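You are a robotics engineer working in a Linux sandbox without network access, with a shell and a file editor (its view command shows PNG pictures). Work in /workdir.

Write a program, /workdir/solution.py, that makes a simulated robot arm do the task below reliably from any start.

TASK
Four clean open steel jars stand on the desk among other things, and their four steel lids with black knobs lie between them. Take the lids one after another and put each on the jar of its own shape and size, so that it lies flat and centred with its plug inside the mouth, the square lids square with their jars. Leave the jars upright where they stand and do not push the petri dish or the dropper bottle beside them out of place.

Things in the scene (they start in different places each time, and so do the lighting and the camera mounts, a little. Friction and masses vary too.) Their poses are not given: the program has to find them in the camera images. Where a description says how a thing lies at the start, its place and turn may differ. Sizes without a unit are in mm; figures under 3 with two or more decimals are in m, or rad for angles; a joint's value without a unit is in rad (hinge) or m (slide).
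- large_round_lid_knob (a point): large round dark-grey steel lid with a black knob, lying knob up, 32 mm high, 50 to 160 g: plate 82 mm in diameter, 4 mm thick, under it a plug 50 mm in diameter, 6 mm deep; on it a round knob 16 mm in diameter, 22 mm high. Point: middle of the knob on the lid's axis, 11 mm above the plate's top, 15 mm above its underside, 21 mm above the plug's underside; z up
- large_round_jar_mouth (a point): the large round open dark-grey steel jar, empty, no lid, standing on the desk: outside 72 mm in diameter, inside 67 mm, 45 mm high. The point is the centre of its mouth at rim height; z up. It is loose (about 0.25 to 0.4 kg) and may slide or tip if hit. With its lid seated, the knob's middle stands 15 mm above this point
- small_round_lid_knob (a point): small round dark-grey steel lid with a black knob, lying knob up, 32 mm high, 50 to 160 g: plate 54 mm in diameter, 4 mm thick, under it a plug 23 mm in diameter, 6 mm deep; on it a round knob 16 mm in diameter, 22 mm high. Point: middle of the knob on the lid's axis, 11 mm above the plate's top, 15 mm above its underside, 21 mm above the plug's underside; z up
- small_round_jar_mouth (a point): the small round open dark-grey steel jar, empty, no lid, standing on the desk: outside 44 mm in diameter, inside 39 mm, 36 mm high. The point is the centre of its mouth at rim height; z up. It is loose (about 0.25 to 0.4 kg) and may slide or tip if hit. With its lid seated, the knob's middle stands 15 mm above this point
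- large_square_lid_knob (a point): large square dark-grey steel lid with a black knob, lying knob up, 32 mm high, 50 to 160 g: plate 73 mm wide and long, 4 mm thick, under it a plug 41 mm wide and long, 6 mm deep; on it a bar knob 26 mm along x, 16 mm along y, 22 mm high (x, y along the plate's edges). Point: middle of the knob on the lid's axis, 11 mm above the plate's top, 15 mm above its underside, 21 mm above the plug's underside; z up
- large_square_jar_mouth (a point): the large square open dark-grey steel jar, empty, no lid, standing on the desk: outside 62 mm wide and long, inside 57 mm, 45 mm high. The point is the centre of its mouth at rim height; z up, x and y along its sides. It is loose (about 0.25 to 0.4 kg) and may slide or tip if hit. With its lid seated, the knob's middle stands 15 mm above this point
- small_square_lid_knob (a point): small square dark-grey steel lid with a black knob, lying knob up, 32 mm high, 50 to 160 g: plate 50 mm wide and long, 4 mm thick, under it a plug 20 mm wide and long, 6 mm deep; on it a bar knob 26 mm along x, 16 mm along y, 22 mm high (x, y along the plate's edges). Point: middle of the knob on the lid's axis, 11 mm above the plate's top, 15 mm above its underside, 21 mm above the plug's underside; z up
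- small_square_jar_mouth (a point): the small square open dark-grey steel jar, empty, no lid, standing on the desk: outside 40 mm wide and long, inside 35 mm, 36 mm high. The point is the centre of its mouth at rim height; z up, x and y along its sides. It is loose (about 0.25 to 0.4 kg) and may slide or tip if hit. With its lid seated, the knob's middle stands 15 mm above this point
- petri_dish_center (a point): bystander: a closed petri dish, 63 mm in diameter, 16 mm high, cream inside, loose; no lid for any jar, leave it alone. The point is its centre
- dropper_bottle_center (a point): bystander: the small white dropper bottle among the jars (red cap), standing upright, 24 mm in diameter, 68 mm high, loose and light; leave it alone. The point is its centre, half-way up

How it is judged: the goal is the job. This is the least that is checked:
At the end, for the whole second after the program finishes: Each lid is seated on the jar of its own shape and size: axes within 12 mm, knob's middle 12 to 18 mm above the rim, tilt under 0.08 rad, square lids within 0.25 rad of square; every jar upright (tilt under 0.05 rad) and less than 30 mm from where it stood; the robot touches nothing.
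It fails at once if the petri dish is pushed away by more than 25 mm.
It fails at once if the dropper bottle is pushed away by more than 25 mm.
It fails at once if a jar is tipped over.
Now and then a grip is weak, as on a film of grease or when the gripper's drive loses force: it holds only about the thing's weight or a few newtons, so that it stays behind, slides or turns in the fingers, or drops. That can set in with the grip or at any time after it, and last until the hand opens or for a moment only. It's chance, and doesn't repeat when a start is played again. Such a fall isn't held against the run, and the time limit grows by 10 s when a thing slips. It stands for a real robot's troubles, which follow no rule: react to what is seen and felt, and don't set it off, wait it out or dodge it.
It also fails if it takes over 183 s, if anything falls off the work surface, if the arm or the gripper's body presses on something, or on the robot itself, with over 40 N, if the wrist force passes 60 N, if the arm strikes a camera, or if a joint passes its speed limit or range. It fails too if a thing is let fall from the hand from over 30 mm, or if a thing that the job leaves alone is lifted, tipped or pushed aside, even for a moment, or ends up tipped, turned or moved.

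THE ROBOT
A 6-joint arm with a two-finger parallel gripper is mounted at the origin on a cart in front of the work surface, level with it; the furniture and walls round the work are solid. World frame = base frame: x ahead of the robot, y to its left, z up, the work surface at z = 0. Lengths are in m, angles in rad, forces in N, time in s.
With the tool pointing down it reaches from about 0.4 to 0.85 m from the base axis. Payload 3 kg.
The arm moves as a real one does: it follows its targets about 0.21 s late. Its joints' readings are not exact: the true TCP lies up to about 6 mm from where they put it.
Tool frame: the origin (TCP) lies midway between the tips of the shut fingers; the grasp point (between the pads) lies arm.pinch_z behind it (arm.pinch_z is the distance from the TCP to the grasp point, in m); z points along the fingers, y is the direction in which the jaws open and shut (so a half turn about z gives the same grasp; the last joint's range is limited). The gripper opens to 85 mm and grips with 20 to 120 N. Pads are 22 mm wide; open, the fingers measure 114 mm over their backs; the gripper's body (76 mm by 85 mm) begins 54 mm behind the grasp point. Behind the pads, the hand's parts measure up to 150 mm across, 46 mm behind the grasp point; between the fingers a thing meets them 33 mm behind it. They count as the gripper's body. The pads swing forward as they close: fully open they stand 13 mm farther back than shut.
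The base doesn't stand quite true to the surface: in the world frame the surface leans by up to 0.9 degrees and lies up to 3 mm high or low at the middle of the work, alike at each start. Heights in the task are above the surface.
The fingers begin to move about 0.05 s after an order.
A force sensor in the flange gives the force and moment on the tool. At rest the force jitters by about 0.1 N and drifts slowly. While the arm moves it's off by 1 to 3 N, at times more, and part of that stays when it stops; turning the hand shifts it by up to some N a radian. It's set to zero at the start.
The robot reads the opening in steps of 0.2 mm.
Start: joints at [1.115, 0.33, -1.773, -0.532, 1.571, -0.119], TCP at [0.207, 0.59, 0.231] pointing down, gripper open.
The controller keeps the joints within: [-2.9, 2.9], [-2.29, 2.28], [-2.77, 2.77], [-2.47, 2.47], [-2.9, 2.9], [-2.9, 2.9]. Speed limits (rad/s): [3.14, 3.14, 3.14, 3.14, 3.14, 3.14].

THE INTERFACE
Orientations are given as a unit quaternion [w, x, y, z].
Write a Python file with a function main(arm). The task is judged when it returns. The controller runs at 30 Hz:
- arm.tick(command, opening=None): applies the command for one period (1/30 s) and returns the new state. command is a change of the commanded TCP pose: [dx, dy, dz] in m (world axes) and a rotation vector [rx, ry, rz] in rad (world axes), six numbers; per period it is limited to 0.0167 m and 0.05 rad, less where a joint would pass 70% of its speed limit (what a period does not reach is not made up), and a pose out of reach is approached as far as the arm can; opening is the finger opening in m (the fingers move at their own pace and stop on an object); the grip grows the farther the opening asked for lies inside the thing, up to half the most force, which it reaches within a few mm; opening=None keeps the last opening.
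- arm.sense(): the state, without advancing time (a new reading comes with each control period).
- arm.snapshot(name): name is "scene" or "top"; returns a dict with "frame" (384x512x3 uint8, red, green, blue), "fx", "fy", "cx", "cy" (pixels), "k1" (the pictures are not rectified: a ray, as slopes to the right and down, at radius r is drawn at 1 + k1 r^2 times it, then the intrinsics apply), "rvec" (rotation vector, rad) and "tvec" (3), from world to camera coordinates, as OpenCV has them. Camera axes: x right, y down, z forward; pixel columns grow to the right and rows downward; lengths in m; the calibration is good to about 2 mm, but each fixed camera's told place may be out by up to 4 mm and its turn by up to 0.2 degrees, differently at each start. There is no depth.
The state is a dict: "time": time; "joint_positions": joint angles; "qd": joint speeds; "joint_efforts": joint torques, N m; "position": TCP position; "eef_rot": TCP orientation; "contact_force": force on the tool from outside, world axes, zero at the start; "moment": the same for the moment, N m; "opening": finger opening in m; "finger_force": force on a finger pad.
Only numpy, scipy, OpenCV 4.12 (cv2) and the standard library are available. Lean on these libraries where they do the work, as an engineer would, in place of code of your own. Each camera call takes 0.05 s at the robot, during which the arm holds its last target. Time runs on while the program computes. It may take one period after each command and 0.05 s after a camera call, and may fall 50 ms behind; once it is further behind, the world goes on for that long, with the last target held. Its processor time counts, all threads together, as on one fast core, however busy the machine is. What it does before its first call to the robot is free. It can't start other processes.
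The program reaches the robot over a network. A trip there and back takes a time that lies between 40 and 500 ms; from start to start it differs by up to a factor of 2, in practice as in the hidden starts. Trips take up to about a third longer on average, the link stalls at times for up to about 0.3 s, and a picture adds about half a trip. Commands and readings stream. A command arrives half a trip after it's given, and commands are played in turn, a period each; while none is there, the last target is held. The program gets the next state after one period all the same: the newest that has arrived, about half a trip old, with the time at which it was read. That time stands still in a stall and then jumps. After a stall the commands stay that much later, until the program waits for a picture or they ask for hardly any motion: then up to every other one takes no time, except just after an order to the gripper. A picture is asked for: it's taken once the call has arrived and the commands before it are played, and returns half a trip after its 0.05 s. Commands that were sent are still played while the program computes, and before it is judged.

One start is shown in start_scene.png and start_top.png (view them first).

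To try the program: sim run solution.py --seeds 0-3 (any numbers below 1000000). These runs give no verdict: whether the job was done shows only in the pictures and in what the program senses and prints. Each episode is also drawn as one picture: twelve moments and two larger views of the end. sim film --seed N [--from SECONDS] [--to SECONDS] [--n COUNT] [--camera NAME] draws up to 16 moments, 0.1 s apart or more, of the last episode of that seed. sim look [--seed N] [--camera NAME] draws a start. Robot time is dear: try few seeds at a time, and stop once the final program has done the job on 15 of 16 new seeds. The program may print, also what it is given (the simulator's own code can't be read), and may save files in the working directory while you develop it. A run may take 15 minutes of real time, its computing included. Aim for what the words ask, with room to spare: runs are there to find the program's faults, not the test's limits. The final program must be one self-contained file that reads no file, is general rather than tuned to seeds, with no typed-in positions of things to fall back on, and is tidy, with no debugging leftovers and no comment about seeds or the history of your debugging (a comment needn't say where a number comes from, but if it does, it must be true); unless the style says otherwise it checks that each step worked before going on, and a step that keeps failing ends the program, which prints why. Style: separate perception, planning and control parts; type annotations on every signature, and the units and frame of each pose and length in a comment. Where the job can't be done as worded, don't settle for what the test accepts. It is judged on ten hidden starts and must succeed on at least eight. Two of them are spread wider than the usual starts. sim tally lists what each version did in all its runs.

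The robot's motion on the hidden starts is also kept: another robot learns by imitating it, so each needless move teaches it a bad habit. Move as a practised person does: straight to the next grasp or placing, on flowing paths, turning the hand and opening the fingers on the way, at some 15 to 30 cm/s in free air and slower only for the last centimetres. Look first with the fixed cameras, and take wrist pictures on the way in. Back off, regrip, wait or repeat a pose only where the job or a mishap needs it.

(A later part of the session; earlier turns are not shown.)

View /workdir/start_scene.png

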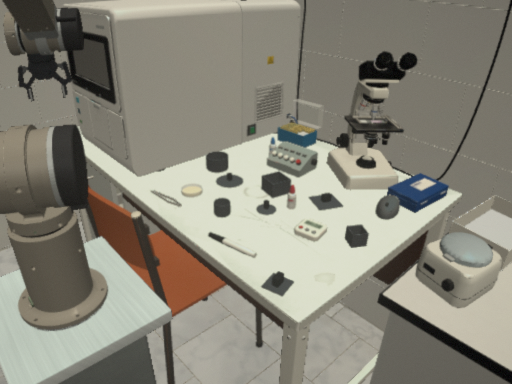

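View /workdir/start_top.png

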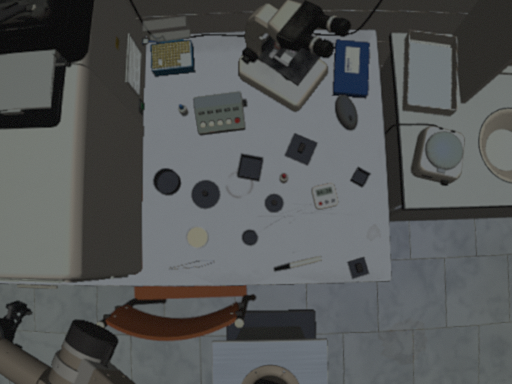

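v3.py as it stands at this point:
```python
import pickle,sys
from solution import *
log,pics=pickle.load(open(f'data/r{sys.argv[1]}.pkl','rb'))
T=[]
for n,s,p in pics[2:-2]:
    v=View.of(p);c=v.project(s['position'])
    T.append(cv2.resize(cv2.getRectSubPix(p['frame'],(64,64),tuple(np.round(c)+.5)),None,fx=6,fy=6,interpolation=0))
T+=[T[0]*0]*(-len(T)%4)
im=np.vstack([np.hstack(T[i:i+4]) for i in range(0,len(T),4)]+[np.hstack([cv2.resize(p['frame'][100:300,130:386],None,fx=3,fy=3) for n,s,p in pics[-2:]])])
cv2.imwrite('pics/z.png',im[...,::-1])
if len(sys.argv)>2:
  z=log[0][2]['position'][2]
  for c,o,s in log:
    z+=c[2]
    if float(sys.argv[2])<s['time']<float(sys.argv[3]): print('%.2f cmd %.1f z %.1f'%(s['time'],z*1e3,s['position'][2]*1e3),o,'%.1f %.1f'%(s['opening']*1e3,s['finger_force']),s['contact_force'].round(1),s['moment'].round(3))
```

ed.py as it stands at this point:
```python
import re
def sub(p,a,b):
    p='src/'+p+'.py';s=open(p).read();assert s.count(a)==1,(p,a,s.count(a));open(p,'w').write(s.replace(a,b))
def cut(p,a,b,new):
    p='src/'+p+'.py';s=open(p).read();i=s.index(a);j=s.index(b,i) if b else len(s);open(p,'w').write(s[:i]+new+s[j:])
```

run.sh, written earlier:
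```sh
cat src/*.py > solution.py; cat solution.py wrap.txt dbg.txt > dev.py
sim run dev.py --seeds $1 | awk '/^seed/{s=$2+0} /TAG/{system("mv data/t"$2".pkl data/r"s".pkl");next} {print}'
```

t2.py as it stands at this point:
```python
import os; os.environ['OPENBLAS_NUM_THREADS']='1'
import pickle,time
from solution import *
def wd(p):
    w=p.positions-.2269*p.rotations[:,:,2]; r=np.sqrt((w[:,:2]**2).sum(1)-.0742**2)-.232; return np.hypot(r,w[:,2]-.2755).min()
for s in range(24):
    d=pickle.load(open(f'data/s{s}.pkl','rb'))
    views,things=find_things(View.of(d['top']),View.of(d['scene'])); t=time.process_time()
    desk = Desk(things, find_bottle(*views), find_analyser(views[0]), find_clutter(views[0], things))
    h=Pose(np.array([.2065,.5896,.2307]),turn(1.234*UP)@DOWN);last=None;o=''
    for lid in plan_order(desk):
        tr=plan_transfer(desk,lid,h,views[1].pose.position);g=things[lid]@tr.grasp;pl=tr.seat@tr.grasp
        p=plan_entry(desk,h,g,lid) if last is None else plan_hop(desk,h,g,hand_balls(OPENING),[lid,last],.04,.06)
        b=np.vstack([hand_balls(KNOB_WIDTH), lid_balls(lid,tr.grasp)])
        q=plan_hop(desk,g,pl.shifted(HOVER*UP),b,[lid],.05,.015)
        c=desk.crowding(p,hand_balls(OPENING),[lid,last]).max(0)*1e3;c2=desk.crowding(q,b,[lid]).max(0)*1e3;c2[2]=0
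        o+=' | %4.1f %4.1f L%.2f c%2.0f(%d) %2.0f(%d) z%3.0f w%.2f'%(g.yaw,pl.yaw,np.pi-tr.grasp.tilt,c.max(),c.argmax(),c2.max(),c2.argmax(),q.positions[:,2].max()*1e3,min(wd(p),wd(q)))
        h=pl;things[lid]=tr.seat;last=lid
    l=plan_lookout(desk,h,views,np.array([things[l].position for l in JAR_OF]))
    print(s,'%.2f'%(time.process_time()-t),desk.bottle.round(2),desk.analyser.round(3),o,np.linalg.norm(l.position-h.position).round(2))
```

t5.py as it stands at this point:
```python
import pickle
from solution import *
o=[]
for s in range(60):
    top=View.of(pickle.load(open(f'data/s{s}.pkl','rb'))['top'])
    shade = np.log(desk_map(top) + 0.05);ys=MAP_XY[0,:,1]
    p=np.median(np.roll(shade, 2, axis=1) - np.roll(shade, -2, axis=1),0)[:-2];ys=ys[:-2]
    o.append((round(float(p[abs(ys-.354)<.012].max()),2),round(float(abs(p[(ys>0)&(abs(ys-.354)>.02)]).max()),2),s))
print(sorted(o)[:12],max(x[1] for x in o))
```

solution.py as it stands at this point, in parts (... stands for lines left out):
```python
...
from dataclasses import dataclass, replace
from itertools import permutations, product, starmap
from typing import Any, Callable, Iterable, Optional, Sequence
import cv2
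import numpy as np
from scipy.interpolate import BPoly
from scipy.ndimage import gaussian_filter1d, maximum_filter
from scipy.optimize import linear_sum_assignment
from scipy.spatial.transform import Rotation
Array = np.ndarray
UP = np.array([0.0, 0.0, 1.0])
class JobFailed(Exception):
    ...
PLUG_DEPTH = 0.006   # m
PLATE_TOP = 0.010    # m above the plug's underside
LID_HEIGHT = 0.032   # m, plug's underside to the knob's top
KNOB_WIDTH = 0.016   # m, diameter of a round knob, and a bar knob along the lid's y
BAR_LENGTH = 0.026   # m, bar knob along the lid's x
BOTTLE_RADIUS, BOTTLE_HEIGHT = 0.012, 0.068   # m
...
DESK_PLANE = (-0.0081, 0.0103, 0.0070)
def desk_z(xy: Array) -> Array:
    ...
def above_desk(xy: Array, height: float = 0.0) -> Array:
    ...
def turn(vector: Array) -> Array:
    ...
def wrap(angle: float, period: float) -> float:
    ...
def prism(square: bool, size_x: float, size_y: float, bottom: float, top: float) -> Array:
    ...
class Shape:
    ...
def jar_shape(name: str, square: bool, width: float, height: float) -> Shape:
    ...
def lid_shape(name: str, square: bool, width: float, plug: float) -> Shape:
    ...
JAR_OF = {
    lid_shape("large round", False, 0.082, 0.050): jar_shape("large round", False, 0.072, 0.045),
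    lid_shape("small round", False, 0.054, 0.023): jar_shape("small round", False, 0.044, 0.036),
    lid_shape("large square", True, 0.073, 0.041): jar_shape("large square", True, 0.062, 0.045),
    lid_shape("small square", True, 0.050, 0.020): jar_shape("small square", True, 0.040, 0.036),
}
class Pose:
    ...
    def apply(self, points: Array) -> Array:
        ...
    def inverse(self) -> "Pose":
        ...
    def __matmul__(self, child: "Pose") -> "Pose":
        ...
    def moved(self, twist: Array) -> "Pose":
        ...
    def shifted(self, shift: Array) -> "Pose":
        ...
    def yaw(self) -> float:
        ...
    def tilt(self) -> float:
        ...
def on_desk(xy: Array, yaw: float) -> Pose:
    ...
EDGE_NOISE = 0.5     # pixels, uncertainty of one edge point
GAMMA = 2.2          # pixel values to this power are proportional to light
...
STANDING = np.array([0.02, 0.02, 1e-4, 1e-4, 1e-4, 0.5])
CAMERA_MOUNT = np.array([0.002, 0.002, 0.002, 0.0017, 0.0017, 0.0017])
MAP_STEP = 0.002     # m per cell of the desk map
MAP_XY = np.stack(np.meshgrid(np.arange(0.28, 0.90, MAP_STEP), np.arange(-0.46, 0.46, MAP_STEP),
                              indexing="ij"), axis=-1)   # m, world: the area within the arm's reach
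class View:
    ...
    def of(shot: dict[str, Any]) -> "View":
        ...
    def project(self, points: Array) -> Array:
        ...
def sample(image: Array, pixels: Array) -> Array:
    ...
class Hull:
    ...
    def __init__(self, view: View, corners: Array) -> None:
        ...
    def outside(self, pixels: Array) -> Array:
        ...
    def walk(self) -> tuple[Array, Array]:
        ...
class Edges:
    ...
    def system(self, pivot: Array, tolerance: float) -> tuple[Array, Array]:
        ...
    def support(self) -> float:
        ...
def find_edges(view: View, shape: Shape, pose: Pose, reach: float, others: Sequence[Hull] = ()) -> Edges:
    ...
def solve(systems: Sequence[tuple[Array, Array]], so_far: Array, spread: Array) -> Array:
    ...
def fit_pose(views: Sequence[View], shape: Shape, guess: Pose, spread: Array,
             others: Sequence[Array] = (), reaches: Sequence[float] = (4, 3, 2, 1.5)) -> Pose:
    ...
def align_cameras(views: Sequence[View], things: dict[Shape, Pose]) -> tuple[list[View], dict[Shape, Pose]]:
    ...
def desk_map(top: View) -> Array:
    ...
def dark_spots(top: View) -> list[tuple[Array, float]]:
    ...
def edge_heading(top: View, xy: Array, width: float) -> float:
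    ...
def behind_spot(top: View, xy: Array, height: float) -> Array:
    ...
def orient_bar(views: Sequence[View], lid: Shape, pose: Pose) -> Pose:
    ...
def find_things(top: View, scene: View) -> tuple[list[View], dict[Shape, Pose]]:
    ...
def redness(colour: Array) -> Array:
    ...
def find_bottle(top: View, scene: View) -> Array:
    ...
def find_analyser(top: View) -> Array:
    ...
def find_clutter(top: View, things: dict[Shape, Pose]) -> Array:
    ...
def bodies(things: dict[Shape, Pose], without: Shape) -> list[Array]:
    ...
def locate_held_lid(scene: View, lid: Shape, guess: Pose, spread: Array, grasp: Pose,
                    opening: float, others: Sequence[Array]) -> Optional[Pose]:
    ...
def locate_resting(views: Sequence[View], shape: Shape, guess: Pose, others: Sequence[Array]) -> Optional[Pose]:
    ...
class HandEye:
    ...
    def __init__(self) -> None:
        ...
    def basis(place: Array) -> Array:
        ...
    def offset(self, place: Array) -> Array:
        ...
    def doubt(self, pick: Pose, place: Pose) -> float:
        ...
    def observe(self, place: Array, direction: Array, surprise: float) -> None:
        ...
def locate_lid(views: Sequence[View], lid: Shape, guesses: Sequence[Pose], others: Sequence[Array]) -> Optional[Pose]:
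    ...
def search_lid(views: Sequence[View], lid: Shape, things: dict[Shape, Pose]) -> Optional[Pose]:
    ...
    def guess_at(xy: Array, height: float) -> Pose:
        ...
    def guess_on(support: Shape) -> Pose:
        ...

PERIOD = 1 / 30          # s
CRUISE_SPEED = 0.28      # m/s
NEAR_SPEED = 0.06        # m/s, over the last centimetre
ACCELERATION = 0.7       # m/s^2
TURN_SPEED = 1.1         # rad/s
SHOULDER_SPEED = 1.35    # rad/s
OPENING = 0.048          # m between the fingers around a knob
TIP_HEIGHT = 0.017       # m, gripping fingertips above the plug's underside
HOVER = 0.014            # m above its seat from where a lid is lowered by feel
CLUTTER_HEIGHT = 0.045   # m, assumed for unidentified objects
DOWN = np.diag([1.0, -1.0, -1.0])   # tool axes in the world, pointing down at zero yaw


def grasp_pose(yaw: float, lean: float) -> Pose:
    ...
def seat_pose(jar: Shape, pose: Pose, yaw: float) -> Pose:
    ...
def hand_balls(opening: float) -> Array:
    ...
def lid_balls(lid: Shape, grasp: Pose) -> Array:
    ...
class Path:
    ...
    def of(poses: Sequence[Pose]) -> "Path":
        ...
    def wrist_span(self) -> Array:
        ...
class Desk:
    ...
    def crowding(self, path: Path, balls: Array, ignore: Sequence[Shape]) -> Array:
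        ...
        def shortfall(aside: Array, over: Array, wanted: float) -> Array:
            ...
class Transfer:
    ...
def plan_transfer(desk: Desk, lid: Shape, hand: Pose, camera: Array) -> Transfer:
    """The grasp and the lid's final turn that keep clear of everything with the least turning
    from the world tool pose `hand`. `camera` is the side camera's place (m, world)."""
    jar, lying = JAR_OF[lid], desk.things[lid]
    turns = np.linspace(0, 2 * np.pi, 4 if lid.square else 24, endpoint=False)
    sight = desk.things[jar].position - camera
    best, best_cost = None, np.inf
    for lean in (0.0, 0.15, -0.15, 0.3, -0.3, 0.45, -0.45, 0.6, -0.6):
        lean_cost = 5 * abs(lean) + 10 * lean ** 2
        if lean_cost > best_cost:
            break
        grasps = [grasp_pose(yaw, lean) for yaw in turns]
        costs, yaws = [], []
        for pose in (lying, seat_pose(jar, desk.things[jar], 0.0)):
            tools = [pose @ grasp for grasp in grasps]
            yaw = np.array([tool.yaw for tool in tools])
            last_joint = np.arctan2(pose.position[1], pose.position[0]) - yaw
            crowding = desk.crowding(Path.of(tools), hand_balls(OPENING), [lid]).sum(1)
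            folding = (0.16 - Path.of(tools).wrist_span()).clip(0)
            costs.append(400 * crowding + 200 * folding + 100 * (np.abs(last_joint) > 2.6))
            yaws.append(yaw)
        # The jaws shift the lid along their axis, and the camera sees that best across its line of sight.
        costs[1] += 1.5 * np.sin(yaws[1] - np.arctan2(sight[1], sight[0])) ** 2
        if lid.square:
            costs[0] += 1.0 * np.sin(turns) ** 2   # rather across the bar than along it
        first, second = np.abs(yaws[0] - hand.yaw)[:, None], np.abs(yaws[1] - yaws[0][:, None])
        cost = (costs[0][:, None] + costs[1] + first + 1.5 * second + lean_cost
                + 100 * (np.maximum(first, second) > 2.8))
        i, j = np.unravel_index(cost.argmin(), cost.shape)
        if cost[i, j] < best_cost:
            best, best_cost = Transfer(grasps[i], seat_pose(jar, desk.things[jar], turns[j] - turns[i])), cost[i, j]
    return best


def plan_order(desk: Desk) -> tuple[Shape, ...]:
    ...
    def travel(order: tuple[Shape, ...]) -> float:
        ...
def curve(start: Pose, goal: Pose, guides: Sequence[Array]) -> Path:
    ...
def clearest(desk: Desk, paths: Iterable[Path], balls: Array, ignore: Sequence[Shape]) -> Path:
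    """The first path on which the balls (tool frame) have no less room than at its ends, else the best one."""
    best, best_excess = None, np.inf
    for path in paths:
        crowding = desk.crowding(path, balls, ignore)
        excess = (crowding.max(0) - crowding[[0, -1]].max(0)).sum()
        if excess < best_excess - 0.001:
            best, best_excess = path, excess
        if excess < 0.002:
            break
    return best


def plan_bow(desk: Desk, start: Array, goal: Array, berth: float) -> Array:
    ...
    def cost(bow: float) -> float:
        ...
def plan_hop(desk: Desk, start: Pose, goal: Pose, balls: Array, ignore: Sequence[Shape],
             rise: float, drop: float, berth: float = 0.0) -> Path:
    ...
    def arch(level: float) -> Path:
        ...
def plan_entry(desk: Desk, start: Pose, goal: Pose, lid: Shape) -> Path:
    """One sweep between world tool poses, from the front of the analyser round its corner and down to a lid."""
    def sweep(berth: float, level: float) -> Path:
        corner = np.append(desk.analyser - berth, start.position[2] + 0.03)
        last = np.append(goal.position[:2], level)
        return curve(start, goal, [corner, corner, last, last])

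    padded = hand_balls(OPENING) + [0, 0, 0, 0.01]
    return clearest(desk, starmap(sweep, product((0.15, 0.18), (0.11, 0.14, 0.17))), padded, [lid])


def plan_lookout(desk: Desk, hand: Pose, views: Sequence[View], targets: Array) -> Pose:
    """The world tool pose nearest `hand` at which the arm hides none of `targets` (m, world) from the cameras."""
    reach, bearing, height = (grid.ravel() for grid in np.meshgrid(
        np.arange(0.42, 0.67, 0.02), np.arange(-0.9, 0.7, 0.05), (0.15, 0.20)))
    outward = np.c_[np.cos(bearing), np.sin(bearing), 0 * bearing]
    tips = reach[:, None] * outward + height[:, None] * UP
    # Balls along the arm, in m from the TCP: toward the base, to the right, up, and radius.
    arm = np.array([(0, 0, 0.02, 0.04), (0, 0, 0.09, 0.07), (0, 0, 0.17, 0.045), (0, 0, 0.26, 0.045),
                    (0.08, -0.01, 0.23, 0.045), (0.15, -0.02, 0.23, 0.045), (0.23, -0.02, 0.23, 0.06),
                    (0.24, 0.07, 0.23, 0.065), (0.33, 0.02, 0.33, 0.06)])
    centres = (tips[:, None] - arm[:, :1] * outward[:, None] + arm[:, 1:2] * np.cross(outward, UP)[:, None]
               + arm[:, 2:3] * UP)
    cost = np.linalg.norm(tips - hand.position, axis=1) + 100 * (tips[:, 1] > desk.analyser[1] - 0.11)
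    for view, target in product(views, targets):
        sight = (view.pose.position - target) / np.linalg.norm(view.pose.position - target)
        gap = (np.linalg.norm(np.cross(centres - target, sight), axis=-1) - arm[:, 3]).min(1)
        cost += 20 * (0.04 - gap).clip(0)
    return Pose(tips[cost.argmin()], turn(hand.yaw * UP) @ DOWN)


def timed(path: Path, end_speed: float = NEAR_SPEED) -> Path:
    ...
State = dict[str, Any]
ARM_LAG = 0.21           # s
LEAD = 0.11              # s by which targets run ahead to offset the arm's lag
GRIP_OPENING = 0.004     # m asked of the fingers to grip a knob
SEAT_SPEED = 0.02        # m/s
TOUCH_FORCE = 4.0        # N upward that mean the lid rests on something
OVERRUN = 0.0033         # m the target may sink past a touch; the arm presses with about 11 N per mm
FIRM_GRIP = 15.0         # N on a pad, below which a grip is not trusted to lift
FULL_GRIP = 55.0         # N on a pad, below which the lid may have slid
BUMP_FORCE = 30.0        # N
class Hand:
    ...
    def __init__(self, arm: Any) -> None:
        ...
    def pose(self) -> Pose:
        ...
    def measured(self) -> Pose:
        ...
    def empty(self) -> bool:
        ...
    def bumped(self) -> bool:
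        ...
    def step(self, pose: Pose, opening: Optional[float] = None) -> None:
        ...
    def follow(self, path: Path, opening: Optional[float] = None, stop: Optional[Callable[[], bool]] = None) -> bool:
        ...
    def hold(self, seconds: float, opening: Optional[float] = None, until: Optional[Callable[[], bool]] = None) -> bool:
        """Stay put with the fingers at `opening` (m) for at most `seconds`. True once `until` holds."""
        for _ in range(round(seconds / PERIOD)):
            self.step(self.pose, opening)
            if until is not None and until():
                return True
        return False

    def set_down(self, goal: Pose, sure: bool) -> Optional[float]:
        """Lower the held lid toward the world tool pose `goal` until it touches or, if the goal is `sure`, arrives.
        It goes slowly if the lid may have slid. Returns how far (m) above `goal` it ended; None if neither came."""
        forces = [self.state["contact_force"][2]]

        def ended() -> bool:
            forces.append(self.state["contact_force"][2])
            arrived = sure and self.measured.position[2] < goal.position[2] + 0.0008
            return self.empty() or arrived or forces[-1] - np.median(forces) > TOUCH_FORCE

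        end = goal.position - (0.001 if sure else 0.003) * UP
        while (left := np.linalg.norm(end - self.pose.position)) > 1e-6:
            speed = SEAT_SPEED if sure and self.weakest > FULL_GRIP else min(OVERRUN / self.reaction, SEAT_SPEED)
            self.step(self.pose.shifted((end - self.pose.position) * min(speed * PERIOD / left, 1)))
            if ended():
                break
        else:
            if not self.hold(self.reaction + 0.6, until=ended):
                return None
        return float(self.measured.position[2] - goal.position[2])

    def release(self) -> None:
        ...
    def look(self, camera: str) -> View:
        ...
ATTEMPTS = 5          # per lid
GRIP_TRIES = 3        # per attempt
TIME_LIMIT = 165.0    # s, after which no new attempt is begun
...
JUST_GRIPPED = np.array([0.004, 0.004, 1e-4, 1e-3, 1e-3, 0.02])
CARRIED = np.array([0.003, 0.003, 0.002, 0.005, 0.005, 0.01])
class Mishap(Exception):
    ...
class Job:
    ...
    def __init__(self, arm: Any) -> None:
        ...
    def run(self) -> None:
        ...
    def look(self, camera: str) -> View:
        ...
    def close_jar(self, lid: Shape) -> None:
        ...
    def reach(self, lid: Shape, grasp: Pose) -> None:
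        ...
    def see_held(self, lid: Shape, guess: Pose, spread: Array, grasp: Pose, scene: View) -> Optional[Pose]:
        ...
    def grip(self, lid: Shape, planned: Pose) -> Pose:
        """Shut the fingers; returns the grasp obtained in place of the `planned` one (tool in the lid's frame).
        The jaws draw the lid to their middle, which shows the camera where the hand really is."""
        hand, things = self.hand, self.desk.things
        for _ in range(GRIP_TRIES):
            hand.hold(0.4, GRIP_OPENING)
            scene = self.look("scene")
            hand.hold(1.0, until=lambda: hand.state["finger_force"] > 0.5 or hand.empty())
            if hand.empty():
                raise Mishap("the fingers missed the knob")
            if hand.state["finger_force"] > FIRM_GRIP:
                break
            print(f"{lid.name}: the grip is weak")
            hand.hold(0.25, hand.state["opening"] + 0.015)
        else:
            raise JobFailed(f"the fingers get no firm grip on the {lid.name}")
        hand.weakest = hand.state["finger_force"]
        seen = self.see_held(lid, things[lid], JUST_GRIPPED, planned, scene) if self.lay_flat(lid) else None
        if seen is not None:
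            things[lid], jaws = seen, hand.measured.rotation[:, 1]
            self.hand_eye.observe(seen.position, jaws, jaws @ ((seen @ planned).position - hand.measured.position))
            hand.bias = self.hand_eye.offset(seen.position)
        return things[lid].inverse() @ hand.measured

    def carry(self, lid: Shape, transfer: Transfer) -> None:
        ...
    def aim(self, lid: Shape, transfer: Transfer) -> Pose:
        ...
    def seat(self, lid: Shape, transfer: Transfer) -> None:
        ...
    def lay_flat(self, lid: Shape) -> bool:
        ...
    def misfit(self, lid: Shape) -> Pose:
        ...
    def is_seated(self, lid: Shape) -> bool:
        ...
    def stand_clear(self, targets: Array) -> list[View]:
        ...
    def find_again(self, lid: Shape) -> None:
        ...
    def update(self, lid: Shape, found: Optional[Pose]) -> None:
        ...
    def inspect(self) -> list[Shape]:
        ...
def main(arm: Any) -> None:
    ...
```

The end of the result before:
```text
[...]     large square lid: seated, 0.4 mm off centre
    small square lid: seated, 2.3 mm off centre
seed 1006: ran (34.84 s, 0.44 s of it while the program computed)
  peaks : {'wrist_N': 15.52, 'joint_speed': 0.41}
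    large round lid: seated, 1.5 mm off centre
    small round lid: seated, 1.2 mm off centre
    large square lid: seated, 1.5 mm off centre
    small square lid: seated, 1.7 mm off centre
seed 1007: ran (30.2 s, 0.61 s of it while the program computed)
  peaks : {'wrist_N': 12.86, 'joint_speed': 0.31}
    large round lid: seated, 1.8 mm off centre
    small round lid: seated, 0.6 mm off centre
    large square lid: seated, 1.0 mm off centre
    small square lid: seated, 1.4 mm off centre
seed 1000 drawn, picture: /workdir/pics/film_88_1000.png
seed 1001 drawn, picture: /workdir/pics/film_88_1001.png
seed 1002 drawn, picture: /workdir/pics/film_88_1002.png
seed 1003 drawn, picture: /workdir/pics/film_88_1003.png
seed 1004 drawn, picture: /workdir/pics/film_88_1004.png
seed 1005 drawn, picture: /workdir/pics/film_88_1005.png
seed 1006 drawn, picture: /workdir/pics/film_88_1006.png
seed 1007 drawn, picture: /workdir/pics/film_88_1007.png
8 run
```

```bash
cd /workdir; bash run.sh 1000 | head -12; python3 v3.py 1000 4.5 10 | cut -d']' -f1 | awk 'NR%4==0'
```

```text
seed 1000: ran (50.23 s, 0.74 s of it while the program computed)
  peaks (forces smoothed over 0.04 s; joint_speed as a share of its limit): {'wrist_N': 14.16, 'joint_speed': 0.36}
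  printed:
    7.0 large round lid op 13.1 F 59 bias [ 0.4 -0.1] inhand [ 0.8 -0.  -4.9] aim [0. 0. 0.] touch None weakest 59 t 10.7
    large round lid: no touch was felt at the jar
      seen large round lid [ 0.1 -0.2 -0.2] tilt 0.00 yaw 0.00
    16.2 large square lid op 24.2 F 59 bias [ 0.5 -0.2] inhand [ 0.3 -0.1 -5. ] aim [0. 0. 0.] touch None weakest 59 t 19.8
    large square lid: no touch was felt at the jar
      seen large square lid [ 0.9 -0.7 -0.1] tilt 0.00 yaw -0.00
    25.7 small round lid op 14.8 F 19 bias [ 0.4 -0.4] inhand [ 0.1 -0.  -4.9] aim [0. 0. 0.] touch None weakest 19 t 31.5
    small round lid: no touch was felt at the jar
      seen small round lid [-0.4 -0.2 -0.1] tilt 0.00 yaw 0.00
4.65 cmd 132.1 z 174.0 0.048 48.0 0.0 [-0.1 -0.7 -0.2
4.79 cmd 121.8 z 167.3 0.048 48.0 0.0 [-0.8  0.4  0.8
4.92 cmd 109.6 z 159.2 0.048 48.0 0.0 [-1.1  0.4 -0.4
5.06 cmd 94.4 z 148.4 0.048 48.0 0.0 [-0.6 -0.1 -1.1
5.17 cmd 73.6 z 140.4 0.048 48.0 0.0 [-0.4  1.2 -0.4
5.33 cmd 44.9 z 129.7 0.048 48.0 0.0 [ 0.2  0.1 -0.1
5.46 cmd 21.4 z 118.4 0.048 48.0 0.0 [ 0.9 -0.6  1.1
5.55 cmd 12.1 z 109.1 0.048 48.0 0.0 [-0.3 -0.  -0.9
5.68 cmd 8.6 z 91.8 0.048 48.0 0.0 [-0.2 -1.9  0.2
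5.85 cmd 10.6 z 61.7 0.048 48.0 0.0 [-0.3 -0.1 -0.8
5.97 cmd 10.9 z 41.0 0.004 48.0 0.0 [-0.7 -1.5 -0.5
6.12 cmd 10.9 z 23.9 0.004 48.0 0.0 [-0.6 -1.3 -1.3
6.25 cmd 10.9 z 18.0 0.004 48.0 0.0 [ 0.3 -0.5  0.1
6.98 cmd 10.9 z 15.8 None 13.1 59.4 [-2.2  1.6 12.5
7.12 cmd 18.5 z 15.8 None 13.1 59.4 [-2.1  1.7 12.6
7.25 cmd 43.4 z 15.8 None 13.1 59.4 [-2.2  1.8 12.7
7.38 cmd 68.0 z 15.8 None 13.1 59.4 [-2.   1.9 12.7
7.53 cmd 75.0 z 15.9 None 13.1 58.8 [ 0.2  0.  -3.2
7.63 cmd 78.8 z 21.9 None 13.1 58.7 [-0.7  0.6 -2. 
7.78 cmd 82.4 z 43.7 None 13.1 58.7 [ 1.  -1.3 -3.5
7.91 cmd 85.2 z 61.4 None 13.1 58.7 [-1.3  0.5 -1.6
8.06 cmd 86.1 z 73.7 None 13.1 58.7 [-0.1 -3.4  1.3
8.16 cmd 82.8 z 78.4 None 13.1 58.7 [-0.3 -1.2 -1.8
8.31 cmd 76.2 z 83.3 None 13.1 58.7 [-0.2 -0.8 -3.2
8.44 cmd 71.1 z 86.3 None 13.1 58.7 [ 2.4 -1.  -2.4
8.58 cmd 70.5 z 89.7 None 13.1 58.7 [ 0.5 -2.9 -0.8
8.70 cmd 71.4 z 88.4 None 13.1 58.7 [-0.1  0.1 -1.7
8.85 cmd 68.7 z 81.9 None 13.1 58.7 [-0.7 -1.4 -1.4
8.98 cmd 66.0 z 77.8 None 13.1 58.7 [-0.2 -1.8 -1.6
9.12 cmd 63.4 z 76.4 None 13.1 58.7 [-0.1 -1.6 -1.2
9.23 cmd 60.7 z 76.1 None 13.1 58.7 [-0.1 -1.5 -1.7
9.38 cmd 58.0 z 74.4 None 13.1 58.7 [ 0.2 -1.6 -1.3
9.52 cmd 56.4 z 72.2 None 13.1 58.7 [ 0.1 -1.3 -1.2
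9.63 cmd 56.4 z 70.1 None 13.1 58.7 [ 0.2 -0.7 -1.2
9.78 cmd 56.4 z 66.4 None 13.1 58.7 [ 0.5 -1.2 -1.1
9.90 cmd 56.4 z 63.9 None 13.1 58.7 [-0.1 -2.  -0.9
```

```bash
cd /workdir; cat > t6.py <<'E'
import pickle,numpy as np,sys
log,pics=pickle.load(open('data/r1000.pkl','rb'))
print([p[1]['position'] for p in pics[:2]])
p=log[0][2]['position'].copy();T=[q[1]['time'] for q in pics[2:]]
for i,(c,o,s) in enumerate(log):
    if T and s['time']>=T[0]: print('pic %.1f'%T[0],((s['position']-p)*1e3).round(1),s['contact_force'].round(1));T=[t for t in T if t>s['time']]
    p+=c[:3]
    if i<130 and i%4==0: print('%.2f'%s['time'],p.round(4),s['position'].round(4),s['joint_positions'].round(2),abs(s['qd']).max().round(2),np.linalg.norm(c[:3]).round(4))
E
python3 t6.py
```

```text
[array([0.20653055, 0.58963847, 0.23073029]), array([0.20653206, 0.58963691, 0.23072948])]
1.32 [0.2065 0.5882 0.2308] [0.2065 0.5896 0.2307] [ 1.11  0.33 -1.77 -0.53  1.57 -0.12] 0.0 0.0014
1.46 [0.2061 0.5703 0.2322] [0.2065 0.5896 0.2307] [ 1.11  0.33 -1.77 -0.53  1.57 -0.12] 0.0 0.007
1.59 [0.2055 0.5408 0.2345] [0.2065 0.5896 0.2307] [ 1.11  0.33 -1.77 -0.53  1.57 -0.12] 0.0 0.008
1.71 [0.2048 0.5017 0.2374] [0.2065 0.5896 0.2307] [ 1.11  0.33 -1.77 -0.53  1.57 -0.12] 0.0 0.01
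1.85 [0.2043 0.4635 0.2399] [0.2053 0.587  0.2315] [ 1.11  0.32 -1.78 -0.53  1.57 -0.12] 0.23 0.0094
1.95 [0.2043 0.4262 0.2419] [0.2041 0.576  0.232 ] [ 1.11  0.3  -1.82 -0.54  1.57 -0.13] 0.42 0.0093
2.10 [0.2049 0.3888 0.2432] [0.2038 0.5516 0.2343] [ 1.09  0.23 -1.89 -0.55  1.57 -0.14] 0.6 0.0093
2.25 [0.2064 0.3515 0.2436] [0.2036 0.5152 0.2376] [ 1.06  0.14 -1.99 -0.56  1.57 -0.17] 0.73 0.0093
2.38 [0.2089 0.3143 0.2428] [0.2036 0.481  0.2405] [ 1.03  0.05 -2.08 -0.57  1.57 -0.21] 0.73 0.0093
2.51 [0.2126 0.2772 0.2407] [0.2046 0.445  0.2445] [ 0.99 -0.04 -2.18 -0.57  1.57 -0.24] 0.76 0.0093
2.63 [0.2176 0.2404 0.2372] [0.2055 0.4104 0.2468] [ 0.94 -0.14 -2.25 -0.55  1.57 -0.29] 0.79 0.0093
2.79 [0.2234 0.2055 0.2325] [0.2073 0.3658 0.2478] [ 0.88 -0.27 -2.34 -0.52  1.57 -0.35] 0.82 0.0087
2.92 [0.2299 0.1732 0.227 ] [0.2098 0.3306 0.2475] [ 0.81 -0.37 -2.41 -0.48  1.57 -0.41] 0.83 0.0082
3.05 [0.2367 0.1428 0.2209] [0.2134 0.2932 0.2458] [ 0.74 -0.48 -2.47 -0.42  1.57 -0.49] 0.83 0.0078
3.17 [0.2438 0.114  0.2145] [0.2179 0.2585 0.243 ] [ 0.65 -0.59 -2.51 -0.37  1.57 -0.58] 0.79 0.0075
3.32 [0.251  0.0867 0.2077] [0.224  0.2208 0.2383] [ 0.54 -0.69 -2.56 -0.31  1.57 -0.68] 0.8 0.0071
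3.46 [0.2582 0.0608 0.2007] [0.2307 0.1854 0.2327] [ 0.42 -0.78 -2.6  -0.26  1.57 -0.8 ] 0.84 0.0068
3.58 [0.2653 0.0362 0.1937] [0.237  0.156  0.2269] [ 0.32 -0.84 -2.62 -0.23  1.57 -0.9 ] 0.85 0.0065
3.72 [0.2724 0.0128 0.1866] [0.244  0.1264 0.2204] [ 0.2  -0.88 -2.65 -0.21  1.57 -1.02] 0.84 0.0063
3.84 [ 0.2793 -0.0095  0.1795] [0.2503 0.0999 0.2136] [ 0.1  -0.91 -2.67 -0.21  1.57 -1.12] 0.81 0.006
3.98 [ 0.2861 -0.031   0.1723] [0.2562 0.0719 0.2049] [-0.01 -0.91 -2.7  -0.22  1.57 -1.23] 0.76 0.0058
4.12 [ 0.2929 -0.0518  0.165 ] [0.264  0.0468 0.1995] [-0.11 -0.89 -2.72 -0.27  1.57 -1.32] 0.69 0.0057
4.25 [ 0.2996 -0.0723  0.1575] [0.2712 0.0229 0.1926] [-0.19 -0.85 -2.74 -0.33  1.57 -1.41] 0.62 0.0057
4.39 [ 0.3064 -0.0926  0.1497] [ 0.2787 -0.0013  0.1852] [-0.28 -0.79 -2.76 -0.41  1.57 -1.49] 0.63 0.0057
4.50 [ 0.3134 -0.1131  0.1413] [ 0.2846 -0.0191  0.1803] [-0.33 -0.73 -2.76 -0.48  1.58 -1.55] 0.65 0.0059
4.65 [ 0.3206 -0.134   0.1321] [ 0.2929 -0.0432  0.174 ] [-0.4  -0.63 -2.77 -0.58  1.58 -1.62] 0.71 0.0061
4.79 [ 0.3281 -0.1557  0.1218] [ 0.3006 -0.0653  0.1673] [-0.46 -0.53 -2.77 -0.68  1.58 -1.67] 0.77 0.0064
4.92 [ 0.336  -0.1782  0.1096] [ 0.3071 -0.0856  0.1592] [-0.51 -0.42 -2.77 -0.79  1.58 -1.72] 0.82 0.0069
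5.06 [ 0.3442 -0.2012  0.0944] [ 0.3116 -0.1045  0.1484] [-0.56 -0.31 -2.77 -0.89  1.58 -1.77] 0.85 0.0074
5.17 [ 0.352  -0.223   0.0736] [ 0.3173 -0.1222  0.1404] [-0.59 -0.21 -2.76 -0.98  1.58 -1.8 ] 0.87 0.008
5.33 [ 0.3569 -0.2367  0.0449] [ 0.3258 -0.1463  0.1297] [-0.64 -0.08 -2.74 -1.09  1.58 -1.84] 0.88 0.0079
5.46 [ 0.3571 -0.2371  0.0214] [ 0.3339 -0.1685  0.1184] [-0.67  0.04 -2.71 -1.18  1.58 -1.88] 0.91 0.0044
5.55 [ 0.3565 -0.2356  0.0121] [ 0.3396 -0.1841  0.1091] [-0.69  0.13 -2.69 -1.24  1.58 -1.9 ] 0.94 0.0016
pic 6.9 [ 2.  -0.3  4.9] [-2.2  1.6 12.5]
pic 13.0 [ 1.6 -0.   4.5] [-0.1 -1.  -0.4]
pic 16.2 [ 2.  -0.1  5. ] [-0.7  1.2  1.8]
pic 22.0 [ 1.6 -0.   4.5] [-0.4  1.3 -0.2]
pic 25.6 [ 1.9 -0.1  4.9] [ 0.2 -0.3 -0.5]
pic 33.7 [ 1.5 -0.1  4.3] [-0.   0.  -0.2]
pic 37.9 [ 1.9 -0.2  5. ] [-2.   3.6 11.9]
pic 41.5 [2.1 0.2 5. ] [-0.3 -2.9 -0.1]
pic 45.9 [ 1.7 -0.   4.6] [-0.6 -3.2 -0.5]
```

```bash
cd /workdir; python3 - <<'E'
from ed import *
sub('d_plan',"            folding = (0.16 - Path.of(tools).wrist_span()).clip(0)\n","            folding = (TIGHTEST_SPAN - Path.of(tools).wrist_span()).clip(0)\n")
sub('d_plan',"OPENING = 0.048","TIGHTEST_SPAN = 0.16     # m between shoulder and wrist; the elbow's limit comes at 0.133\nOPENING = 0.048")
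sub('d_plan',"        crowding = desk.crowding(path, balls, ignore)\n","        crowding = np.c_[desk.crowding(path, balls, ignore), (TIGHTEST_SPAN + 0.02 - path.wrist_span()).clip(0)]\n")
sub('d_plan',"The first path on which the balls (tool frame) have no less room than at its ends, else the best one.","The first path on which the balls (tool frame) and the elbow have no less room than at its ends, or the best.")
cut('d_plan',"    def sweep(","def plan_lookout",'''    def sweep(level: float, outward: float, berth: float) -> Path:
        corner = np.append(desk.analyser - berth, start.position[2] + 0.03)
        last = np.append(goal.position[:2], level)
        return curve(start, goal, [corner, corner, (corner + last) / 2 + [outward, 0, 0], last, last])

    padded = hand_balls(OPENING) + [0, 0, 0, 0.01]
    options = product((0.11, 0.15), (0.0, 0.1, 0.2, 0.3), (0.15, 0.18, 0.21))   # m
    return clearest(desk, starmap(sweep, options), padded, [lid])


''')
sub('e_ctl',"    def set_down",'''    def resync(self) -> None:
        """At rest and free of contact: give up any motion that the controller did not carry out."""
        astray = self.measured.position - self.pose.position
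        if np.linalg.norm(astray) > 0.003 and abs(self.state["contact_force"][2]) < 20 and (
                np.abs(self.state["qd"]).max() < 0.005):
            self.target = self.target.shifted(astray)

    def set_down''')
sub('f_job',"        hand.weakest = hand","        hand.resync()\n        hand.weakest = hand")
E
cat src/*.py > solution.py; awk 'length>120{print FILENAME,FNR}' solution.py
cat > t7.py <<'E'
import os; os.environ['OPENBLAS_NUM_THREADS']='1'
import pickle,time
from solution import *
R=[];H=[]
def wall(desk,p,b):
    c=p.positions[:,None]+b[:,:3]@p.rotations.transpose(0,2,1);a=desk.analyser-c[...,:2]
    return (np.linalg.norm(a.clip(0),axis=-1)-b[:,3]).min()
for s in range(60):
    d=pickle.load(open(f'data/s{s}.pkl','rb'))
    views,things=find_things(View.of(d['top']),View.of(d['scene']))
    desk = Desk(things, find_bottle(*views), find_analyser(views[0]), find_clutter(views[0], things))
    h=Pose(np.array([.2065,.5896,.2307]),turn(1.234*UP)@DOWN);B=hand_balls(OPENING)
    for lid in JAR_OF:
        tr=plan_transfer(desk,lid,h,views[1].pose.position);t=time.process_time();p=plan_entry(desk,h,things[lid]@tr.grasp,lid);t=time.process_time()-t
        m=(p.positions[:,0]<.31)&(p.positions[:,1]>0)
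        R.append([p.wrist_span().min(),wall(desk,p,B),desk.crowding(p,B,[lid])[:,1:].max(),p.positions[m,2].min(),np.hypot(*p.positions[:,:2].T).min(),t])
    for i,lid in enumerate(plan_order(desk)):
        tr=plan_transfer(desk,lid,h,views[1].pose.position);g=things[lid]@tr.grasp;pl=tr.seat@tr.grasp
        b=np.vstack([hand_balls(BAR_LENGTH), lid_balls(lid,tr.grasp)])
        ps=[(plan_hop(desk,g,pl.shifted(HOVER*UP),b,[lid],.05,.02,.6*lid.width+.035),b)]+([(plan_hop(desk,h,g,B,[lid],.045,.06),B)] if i else [])
        h=pl;things[lid]=tr.seat
        if i==3: ps.append((plan_hop(desk,h,plan_lookout(desk,h,views,np.array([things[l].position for l in JAR_OF])),B,[],.05,0),B))
        for p,b in ps: H.append([p.wrist_span().min(),wall(desk,p,b),desk.crowding(p,b,[lid])[:,1].max(),np.hypot(*p.positions[:,:2].T).max(),np.linalg.norm(np.diff(p.positions[:,:2],axis=0),axis=1).sum()/np.linalg.norm((p.positions[0]-p.positions[-1])[:2])])
for A in R,H: print(np.min(A,0).round(3),np.median(A,0).round(3),np.max(A,0).round(3))
E
python3 t7.py
```

```text
[0.178 0.022 0.    0.176 0.308 0.001] [0.196 0.069 0.    0.218 0.34  0.002] [0.228 0.073 0.004 0.229 0.372 0.019]
[0.18  0.012 0.    0.447 1.   ] [0.262 0.224 0.    0.638 1.   ] [0.462 0.599 0.003 0.723 1.23 ]
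```

```bash
cd /workdir; cat > fin.sh <<'E'
sim run solution.py --seeds $1 | grep -v 'printed:' | sed 's/(forces smoothed.*limit)//' | awk '/seated,/{printf " %s",$5; if(++n%4==0)print " mm"; next} {print}'
E
bash fin.sh 1000; bash fin.sh 2000-2007
```

```text
seed 1000: ran (36.19 s, 0.35 s of it while the program computed)
  peaks : {'wrist_N': 9.92, 'joint_speed': 0.36}
 1.8 0.7 0.9 1.2 mm
seed 1000 drawn, picture: /workdir/pics/film_90_1000.png
1 run
seed 2000: ran (31.85 s, 0.47 s of it while the program computed)
  peaks : {'wrist_N': 8.75, 'joint_speed': 0.36}
    large square lid: the grip is weak
 1.8 0.9 0.3 1.8 mm
seed 2001: ran (30.8 s, 0.53 s of it while the program computed)
  peaks : {'wrist_N': 14.19, 'joint_speed': 0.46}
 0.9 0.3 0.2 0.4 mm
seed 2002: ran (32.84 s, 0.47 s of it while the program computed)
  peaks : {'wrist_N': 15.14, 'joint_speed': 0.44}
 0.6 3.6 1.0 1.6 mm
seed 2003: ran (35.18 s, 0.46 s of it while the program computed)
  peaks : {'wrist_N': 15.02, 'joint_speed': 0.31}
 1.1 1.2 1.1 0.4 mm
seed 2004: ran (35.94 s, 0.45 s of it while the program computed)
  peaks : {'wrist_N': 10.6, 'joint_speed': 0.44}
    large round lid: the grip is weak
    large round lid: the grip is weak
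 0.9 0.9 1.2 1.0 mm
seed 2005: ran (30.52 s, 0.62 s of it while the program computed)
  peaks : {'wrist_N': 13.92, 'joint_speed': 0.39}
 0.3 0.7 1.6 0.8 mm
seed 2006: ran (32.56 s, 0.53 s of it while the program computed)
  peaks : {'wrist_N': 12.75, 'joint_speed': 0.32}
 2.8 1.1 4.0 1.4 mm
seed 2007: ran (36.07 s, 0.45 s of it while the program computed)
  peaks : {'wrist_N': 22.9, 'joint_speed': 0.37}
    small square lid: it touched down 5 mm above the expected height
 0.8 1.2 0.6 4.7 mm
seed 2000 drawn, picture: /workdir/pics/film_98_2000.png
seed 2001 drawn, picture: /workdir/pics/film_98_2001.png
seed 2002 drawn, picture: /workdir/pics/film_98_2002.png
seed 2003 drawn, picture: /workdir/pics/film_98_2003.png
seed 2004 drawn, picture: /workdir/pics/film_98_2004.png
seed 2005 drawn, picture: /workdir/pics/film_98_2005.png
seed 2006 drawn, picture: /workdir/pics/film_98_2006.png
seed 2007 drawn, picture: /workdir/pics/film_98_2007.png
8 run
```

```bash
cd /workdir; python3 - <<'E'
from ed import *
sub('f_job','hand.hold(0.25, hand.state["opening"] + 0.015)','hand.hold(0.35, OPENING)')
sub('f_job','raise JobFailed(f"the fingers get no firm grip on the {lid.name}")','raise Mishap("the fingers get no firm grip")')
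sub('e_ctl','''        if np.linalg.norm(astray) > 0.003 and abs(self.state["contact_force"][2]) < 20 and (
                np.abs(self.state["qd"]).max() < 0.005):
''','''        at_ease = np.abs(self.state["qd"]).max() < 0.005 and abs(self.state["contact_force"][2]) < 20
        if at_ease and np.linalg.norm(astray) > 0.003:
''')
sub('e_ctl',"At rest and free of contact:","At rest and not pressing hard:")
E
cat src/*.py > solution.py; bash fin.sh 3000-3007
```

```text
seed 3000: ran (33.62 s, 0.43 s of it while the program computed)
  peaks : {'wrist_N': 12.05, 'joint_speed': 0.37}
 3.1 0.2 0.9 3.2 mm
seed 3001: ran (31.12 s, 0.53 s of it while the program computed)
  peaks : {'wrist_N': 12.77, 'joint_speed': 0.34}
 0.4 0.9 3.4 1.4 mm
seed 3002: ran (33.2 s, 0.45 s of it while the program computed)
  peaks : {'wrist_N': 14.22, 'joint_speed': 0.38}
 1.2 0.6 1.8 0.8 mm
seed 3003: ran (33.32 s, 0.5 s of it while the program computed)
  peaks : {'wrist_N': 10.78, 'joint_speed': 0.37}
 1.0 1.1 1.6 1.1 mm
seed 3004: ran (33.23 s, 0.42 s of it while the program computed)
  peaks : {'wrist_N': 13.26, 'joint_speed': 0.4}
 0.6 1.5 3.2 1.8 mm
seed 3005: ran (34.98 s, 0.49 s of it while the program computed)
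  peaks : {'wrist_N': 24.07, 'joint_speed': 0.38}
 1.9 1.2 0.6 1.1 mm
seed 3006: ran (35.24 s, 0.44 s of it while the program computed)
  peaks : {'wrist_N': 11.52, 'joint_speed': 0.34}
    large round lid: the grip is weak
 0.4 1.4 1.2 0.8 mm
seed 3007: ran (33.55 s, 0.5 s of it while the program computed)
  peaks : {'wrist_N': 14.89, 'joint_speed': 0.35}
 1.0 0.2 2.3 1.0 mm
seed 3000 drawn, picture: /workdir/pics/film_106_3000.png
seed 3001 drawn, picture: /workdir/pics/film_106_3001.png
seed 3002 drawn, picture: /workdir/pics/film_106_3002.png
seed 3003 drawn, picture: /workdir/pics/film_106_3003.png
seed 3004 drawn, picture: /workdir/pics/film_106_3004.png
seed 3005 drawn, picture: /workdir/pics/film_106_3005.png
seed 3006 drawn, picture: /workdir/pics/film_106_3006.png
seed 3007 drawn, picture: /workdir/pics/film_106_3007.png
8 run
```

```bash
cd /workdir; bash fin.sh 3008-3015; python3 - <<'E'
import cv2,glob,numpy as np
ims=[cv2.imread(sorted(glob.glob(f'pics/film_*_{s}.png'))[-1]) for s in range(3000,3016)]
T=[np.hstack([cv2.resize(i[70:190,70:250],(360,240),interpolation=cv2.INTER_CUBIC),i[815:1055,740:1100]]) for i in ims]
for k in (0,1): cv2.imwrite(f'pics/end{k}.png',np.vstack([np.hstack(T[j:j+2]) for j in range(8*k,8*k+8,2)]))
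E
sim tally | tail -8; grep -n -i "seed\|open(\|pickle" solution.py; wc -l solution.py
```

View /workdir/pics/end0.png

View /workdir/pics/end1.png

```text
seed 3008: ran (32.15 s, 0.6 s of it while the program computed)
  peaks : {'wrist_N': 15.16, 'joint_speed': 0.35}
 0.8 0.6 1.7 2.2 mm
seed 3009: ran (38.84 s, 0.43 s of it while the program computed)
  peaks : {'wrist_N': 23.74, 'joint_speed': 0.47}
    small round lid: it touched down 6 mm above the expected height
 1.1 3.4 0.6 2.3 mm
seed 3010: ran (35.22 s, 0.5 s of it while the program computed)
  peaks : {'wrist_N': 23.49, 'joint_speed': 0.46}
    small round lid: the grip is weak
    small round lid: it touched down 6 mm above the expected height
 1.2 2.2 1.4 2.2 mm
seed 3011: ran (33.52 s, 0.36 s of it while the program computed)
  peaks : {'wrist_N': 10.93, 'joint_speed': 0.38}
    small square lid: the grip is weak
    small round lid: the grip is weak
 1.7 1.1 1.4 0.6 mm
seed 3012: ran (30.69 s, 0.42 s of it while the program computed)
  peaks : {'wrist_N': 13.43, 'joint_speed': 0.36}
 1.6 0.6 1.1 1.0 mm
seed 3013: ran (29.17 s, 0.47 s of it while the program computed)
  peaks : {'wrist_N': 14.08, 'joint_speed': 0.42}
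 3.1 1.2 1.8 0.7 mm
seed 3014: ran (36.41 s, 0.47 s of it while the program computed)
  peaks : {'wrist_N': 11.14, 'joint_speed': 0.42}
 1.6 1.2 2.7 1.0 mm
seed 3015: ran (30.96 s, 0.58 s of it while the program computed)
  peaks : {'wrist_N': 14.99, 'joint_speed': 0.34}
 2.1 0.4 2.9 0.7 mm
seed 3008 drawn, picture: /workdir/pics/film_114_3008.png
seed 3009 drawn, picture: /workdir/pics/film_114_3009.png
seed 3010 drawn, picture: /workdir/pics/film_114_3010.png
seed 3011 drawn, picture: /workdir/pics/film_114_3011.png
seed 3012 drawn, picture: /workdir/pics/film_114_3012.png
seed 3013 drawn, picture: /workdir/pics/film_114_3013.png
seed 3014 drawn, picture: /workdir/pics/film_114_3014.png
seed 3015 drawn, picture: /workdir/pics/film_114_3015.png
8 run
version 6, dev.py: 3 runs, on seeds 2-4; peak wrist force 28 N, highest fall 0 mm, largest shift of a thing to be left alone 0 mm
version 7, dev.py: 6 runs, on seeds 7-12; peak wrist force 32 N, highest fall 9 mm, largest shift of a thing to be left alone 0 mm
version 8, dev.py: 4 runs, on seeds 13-16; peak wrist force 60 N, highest fall 37 mm, largest shift of a thing to be left alone 3 mm
version 9, dev.py: 4 runs, on seeds 24,34,42,56; peak wrist force 53 N, highest fall 0 mm, largest shift of a thing to be left alone 0 mm
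version 10, solution.py: 8 runs, on seeds 1000-1007; peak wrist force 16 N, highest fall 1 mm, largest shift of a thing to be left alone 0 mm
version 11, dev.py: 1 runs, on seeds 1000; peak wrist force 14 N, highest fall 1 mm, largest shift of a thing to be left alone 0 mm
version 12, solution.py: 9 runs, on seeds 1000,2000-2007; peak wrist force 23 N, highest fall 0 mm, largest shift of a thing to be left alone 0 mm
version 13, solution.py as it stands: 16 runs, on seeds 3000-3015; peak wrist force 24 N, highest fall 0 mm, largest shift of a thing to be left alone 0 mm
1056 solution.py
```

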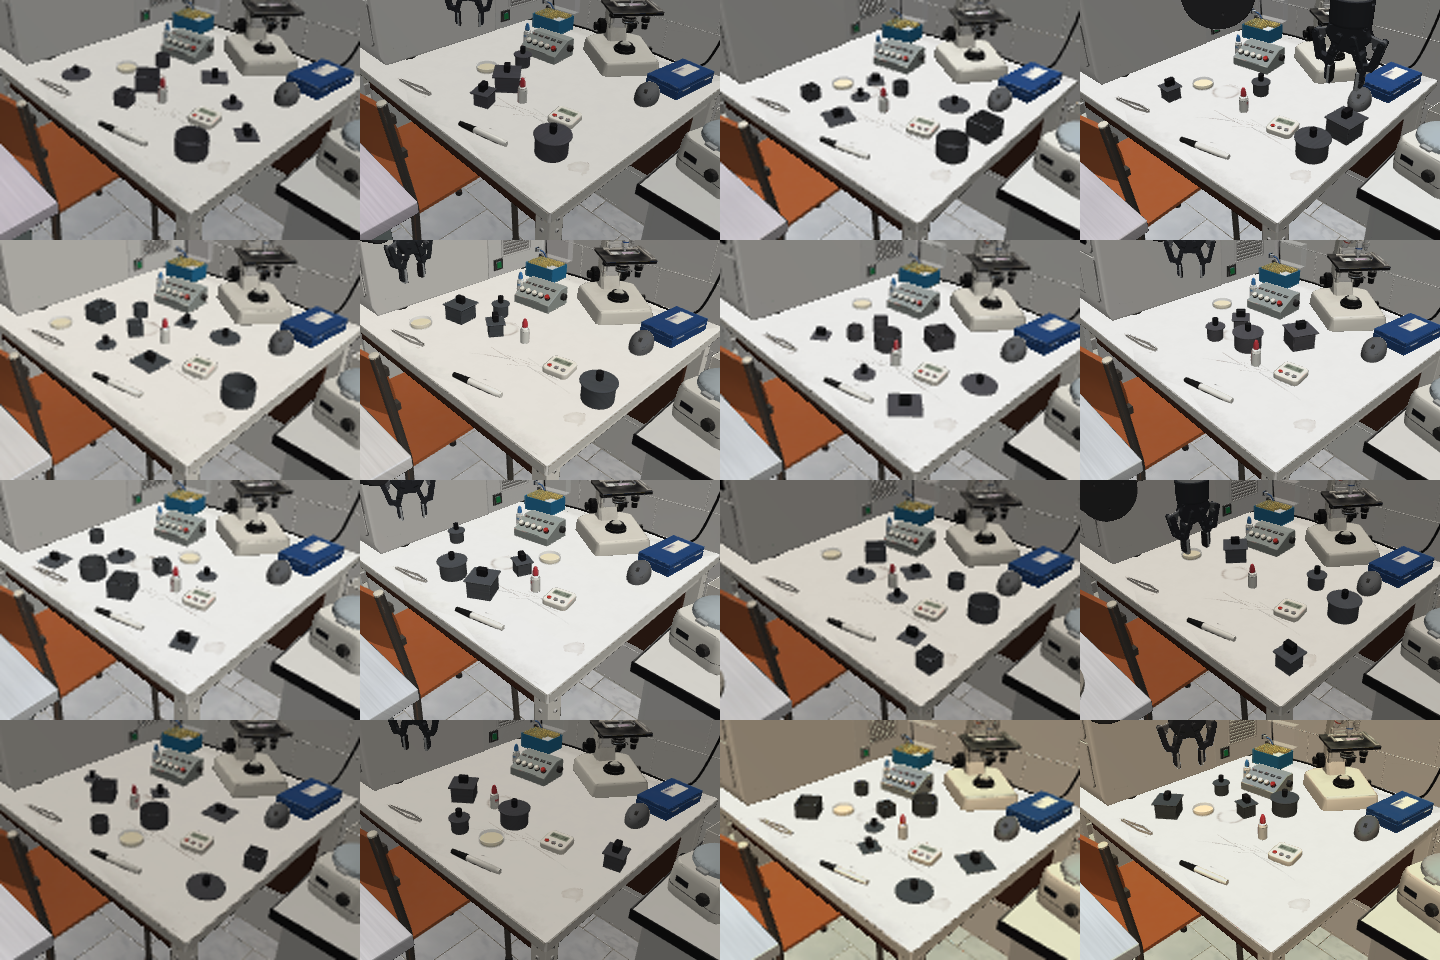

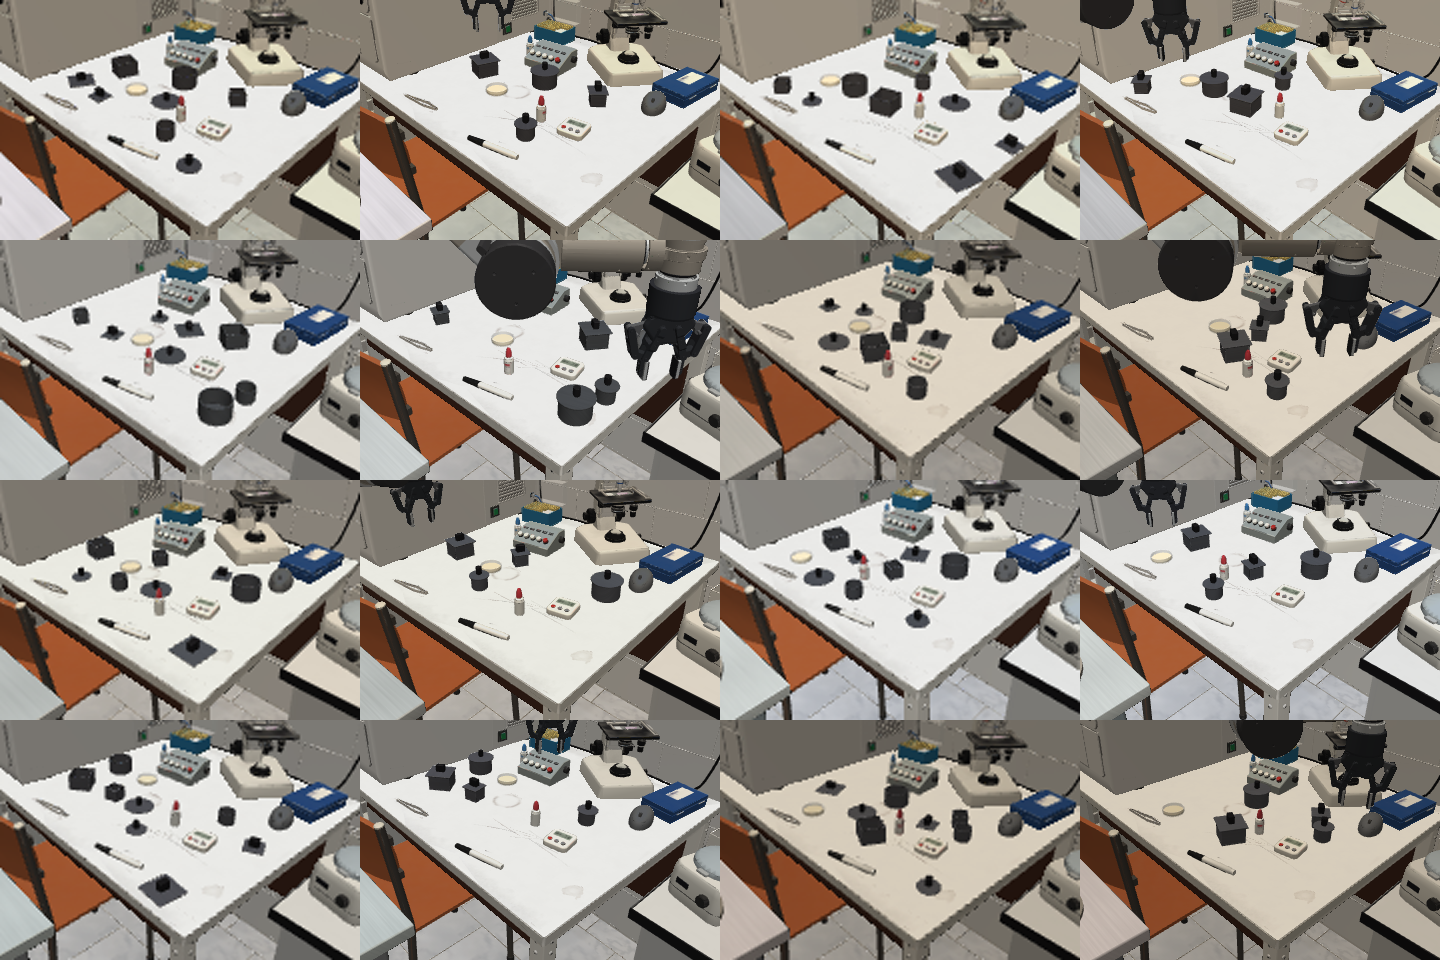

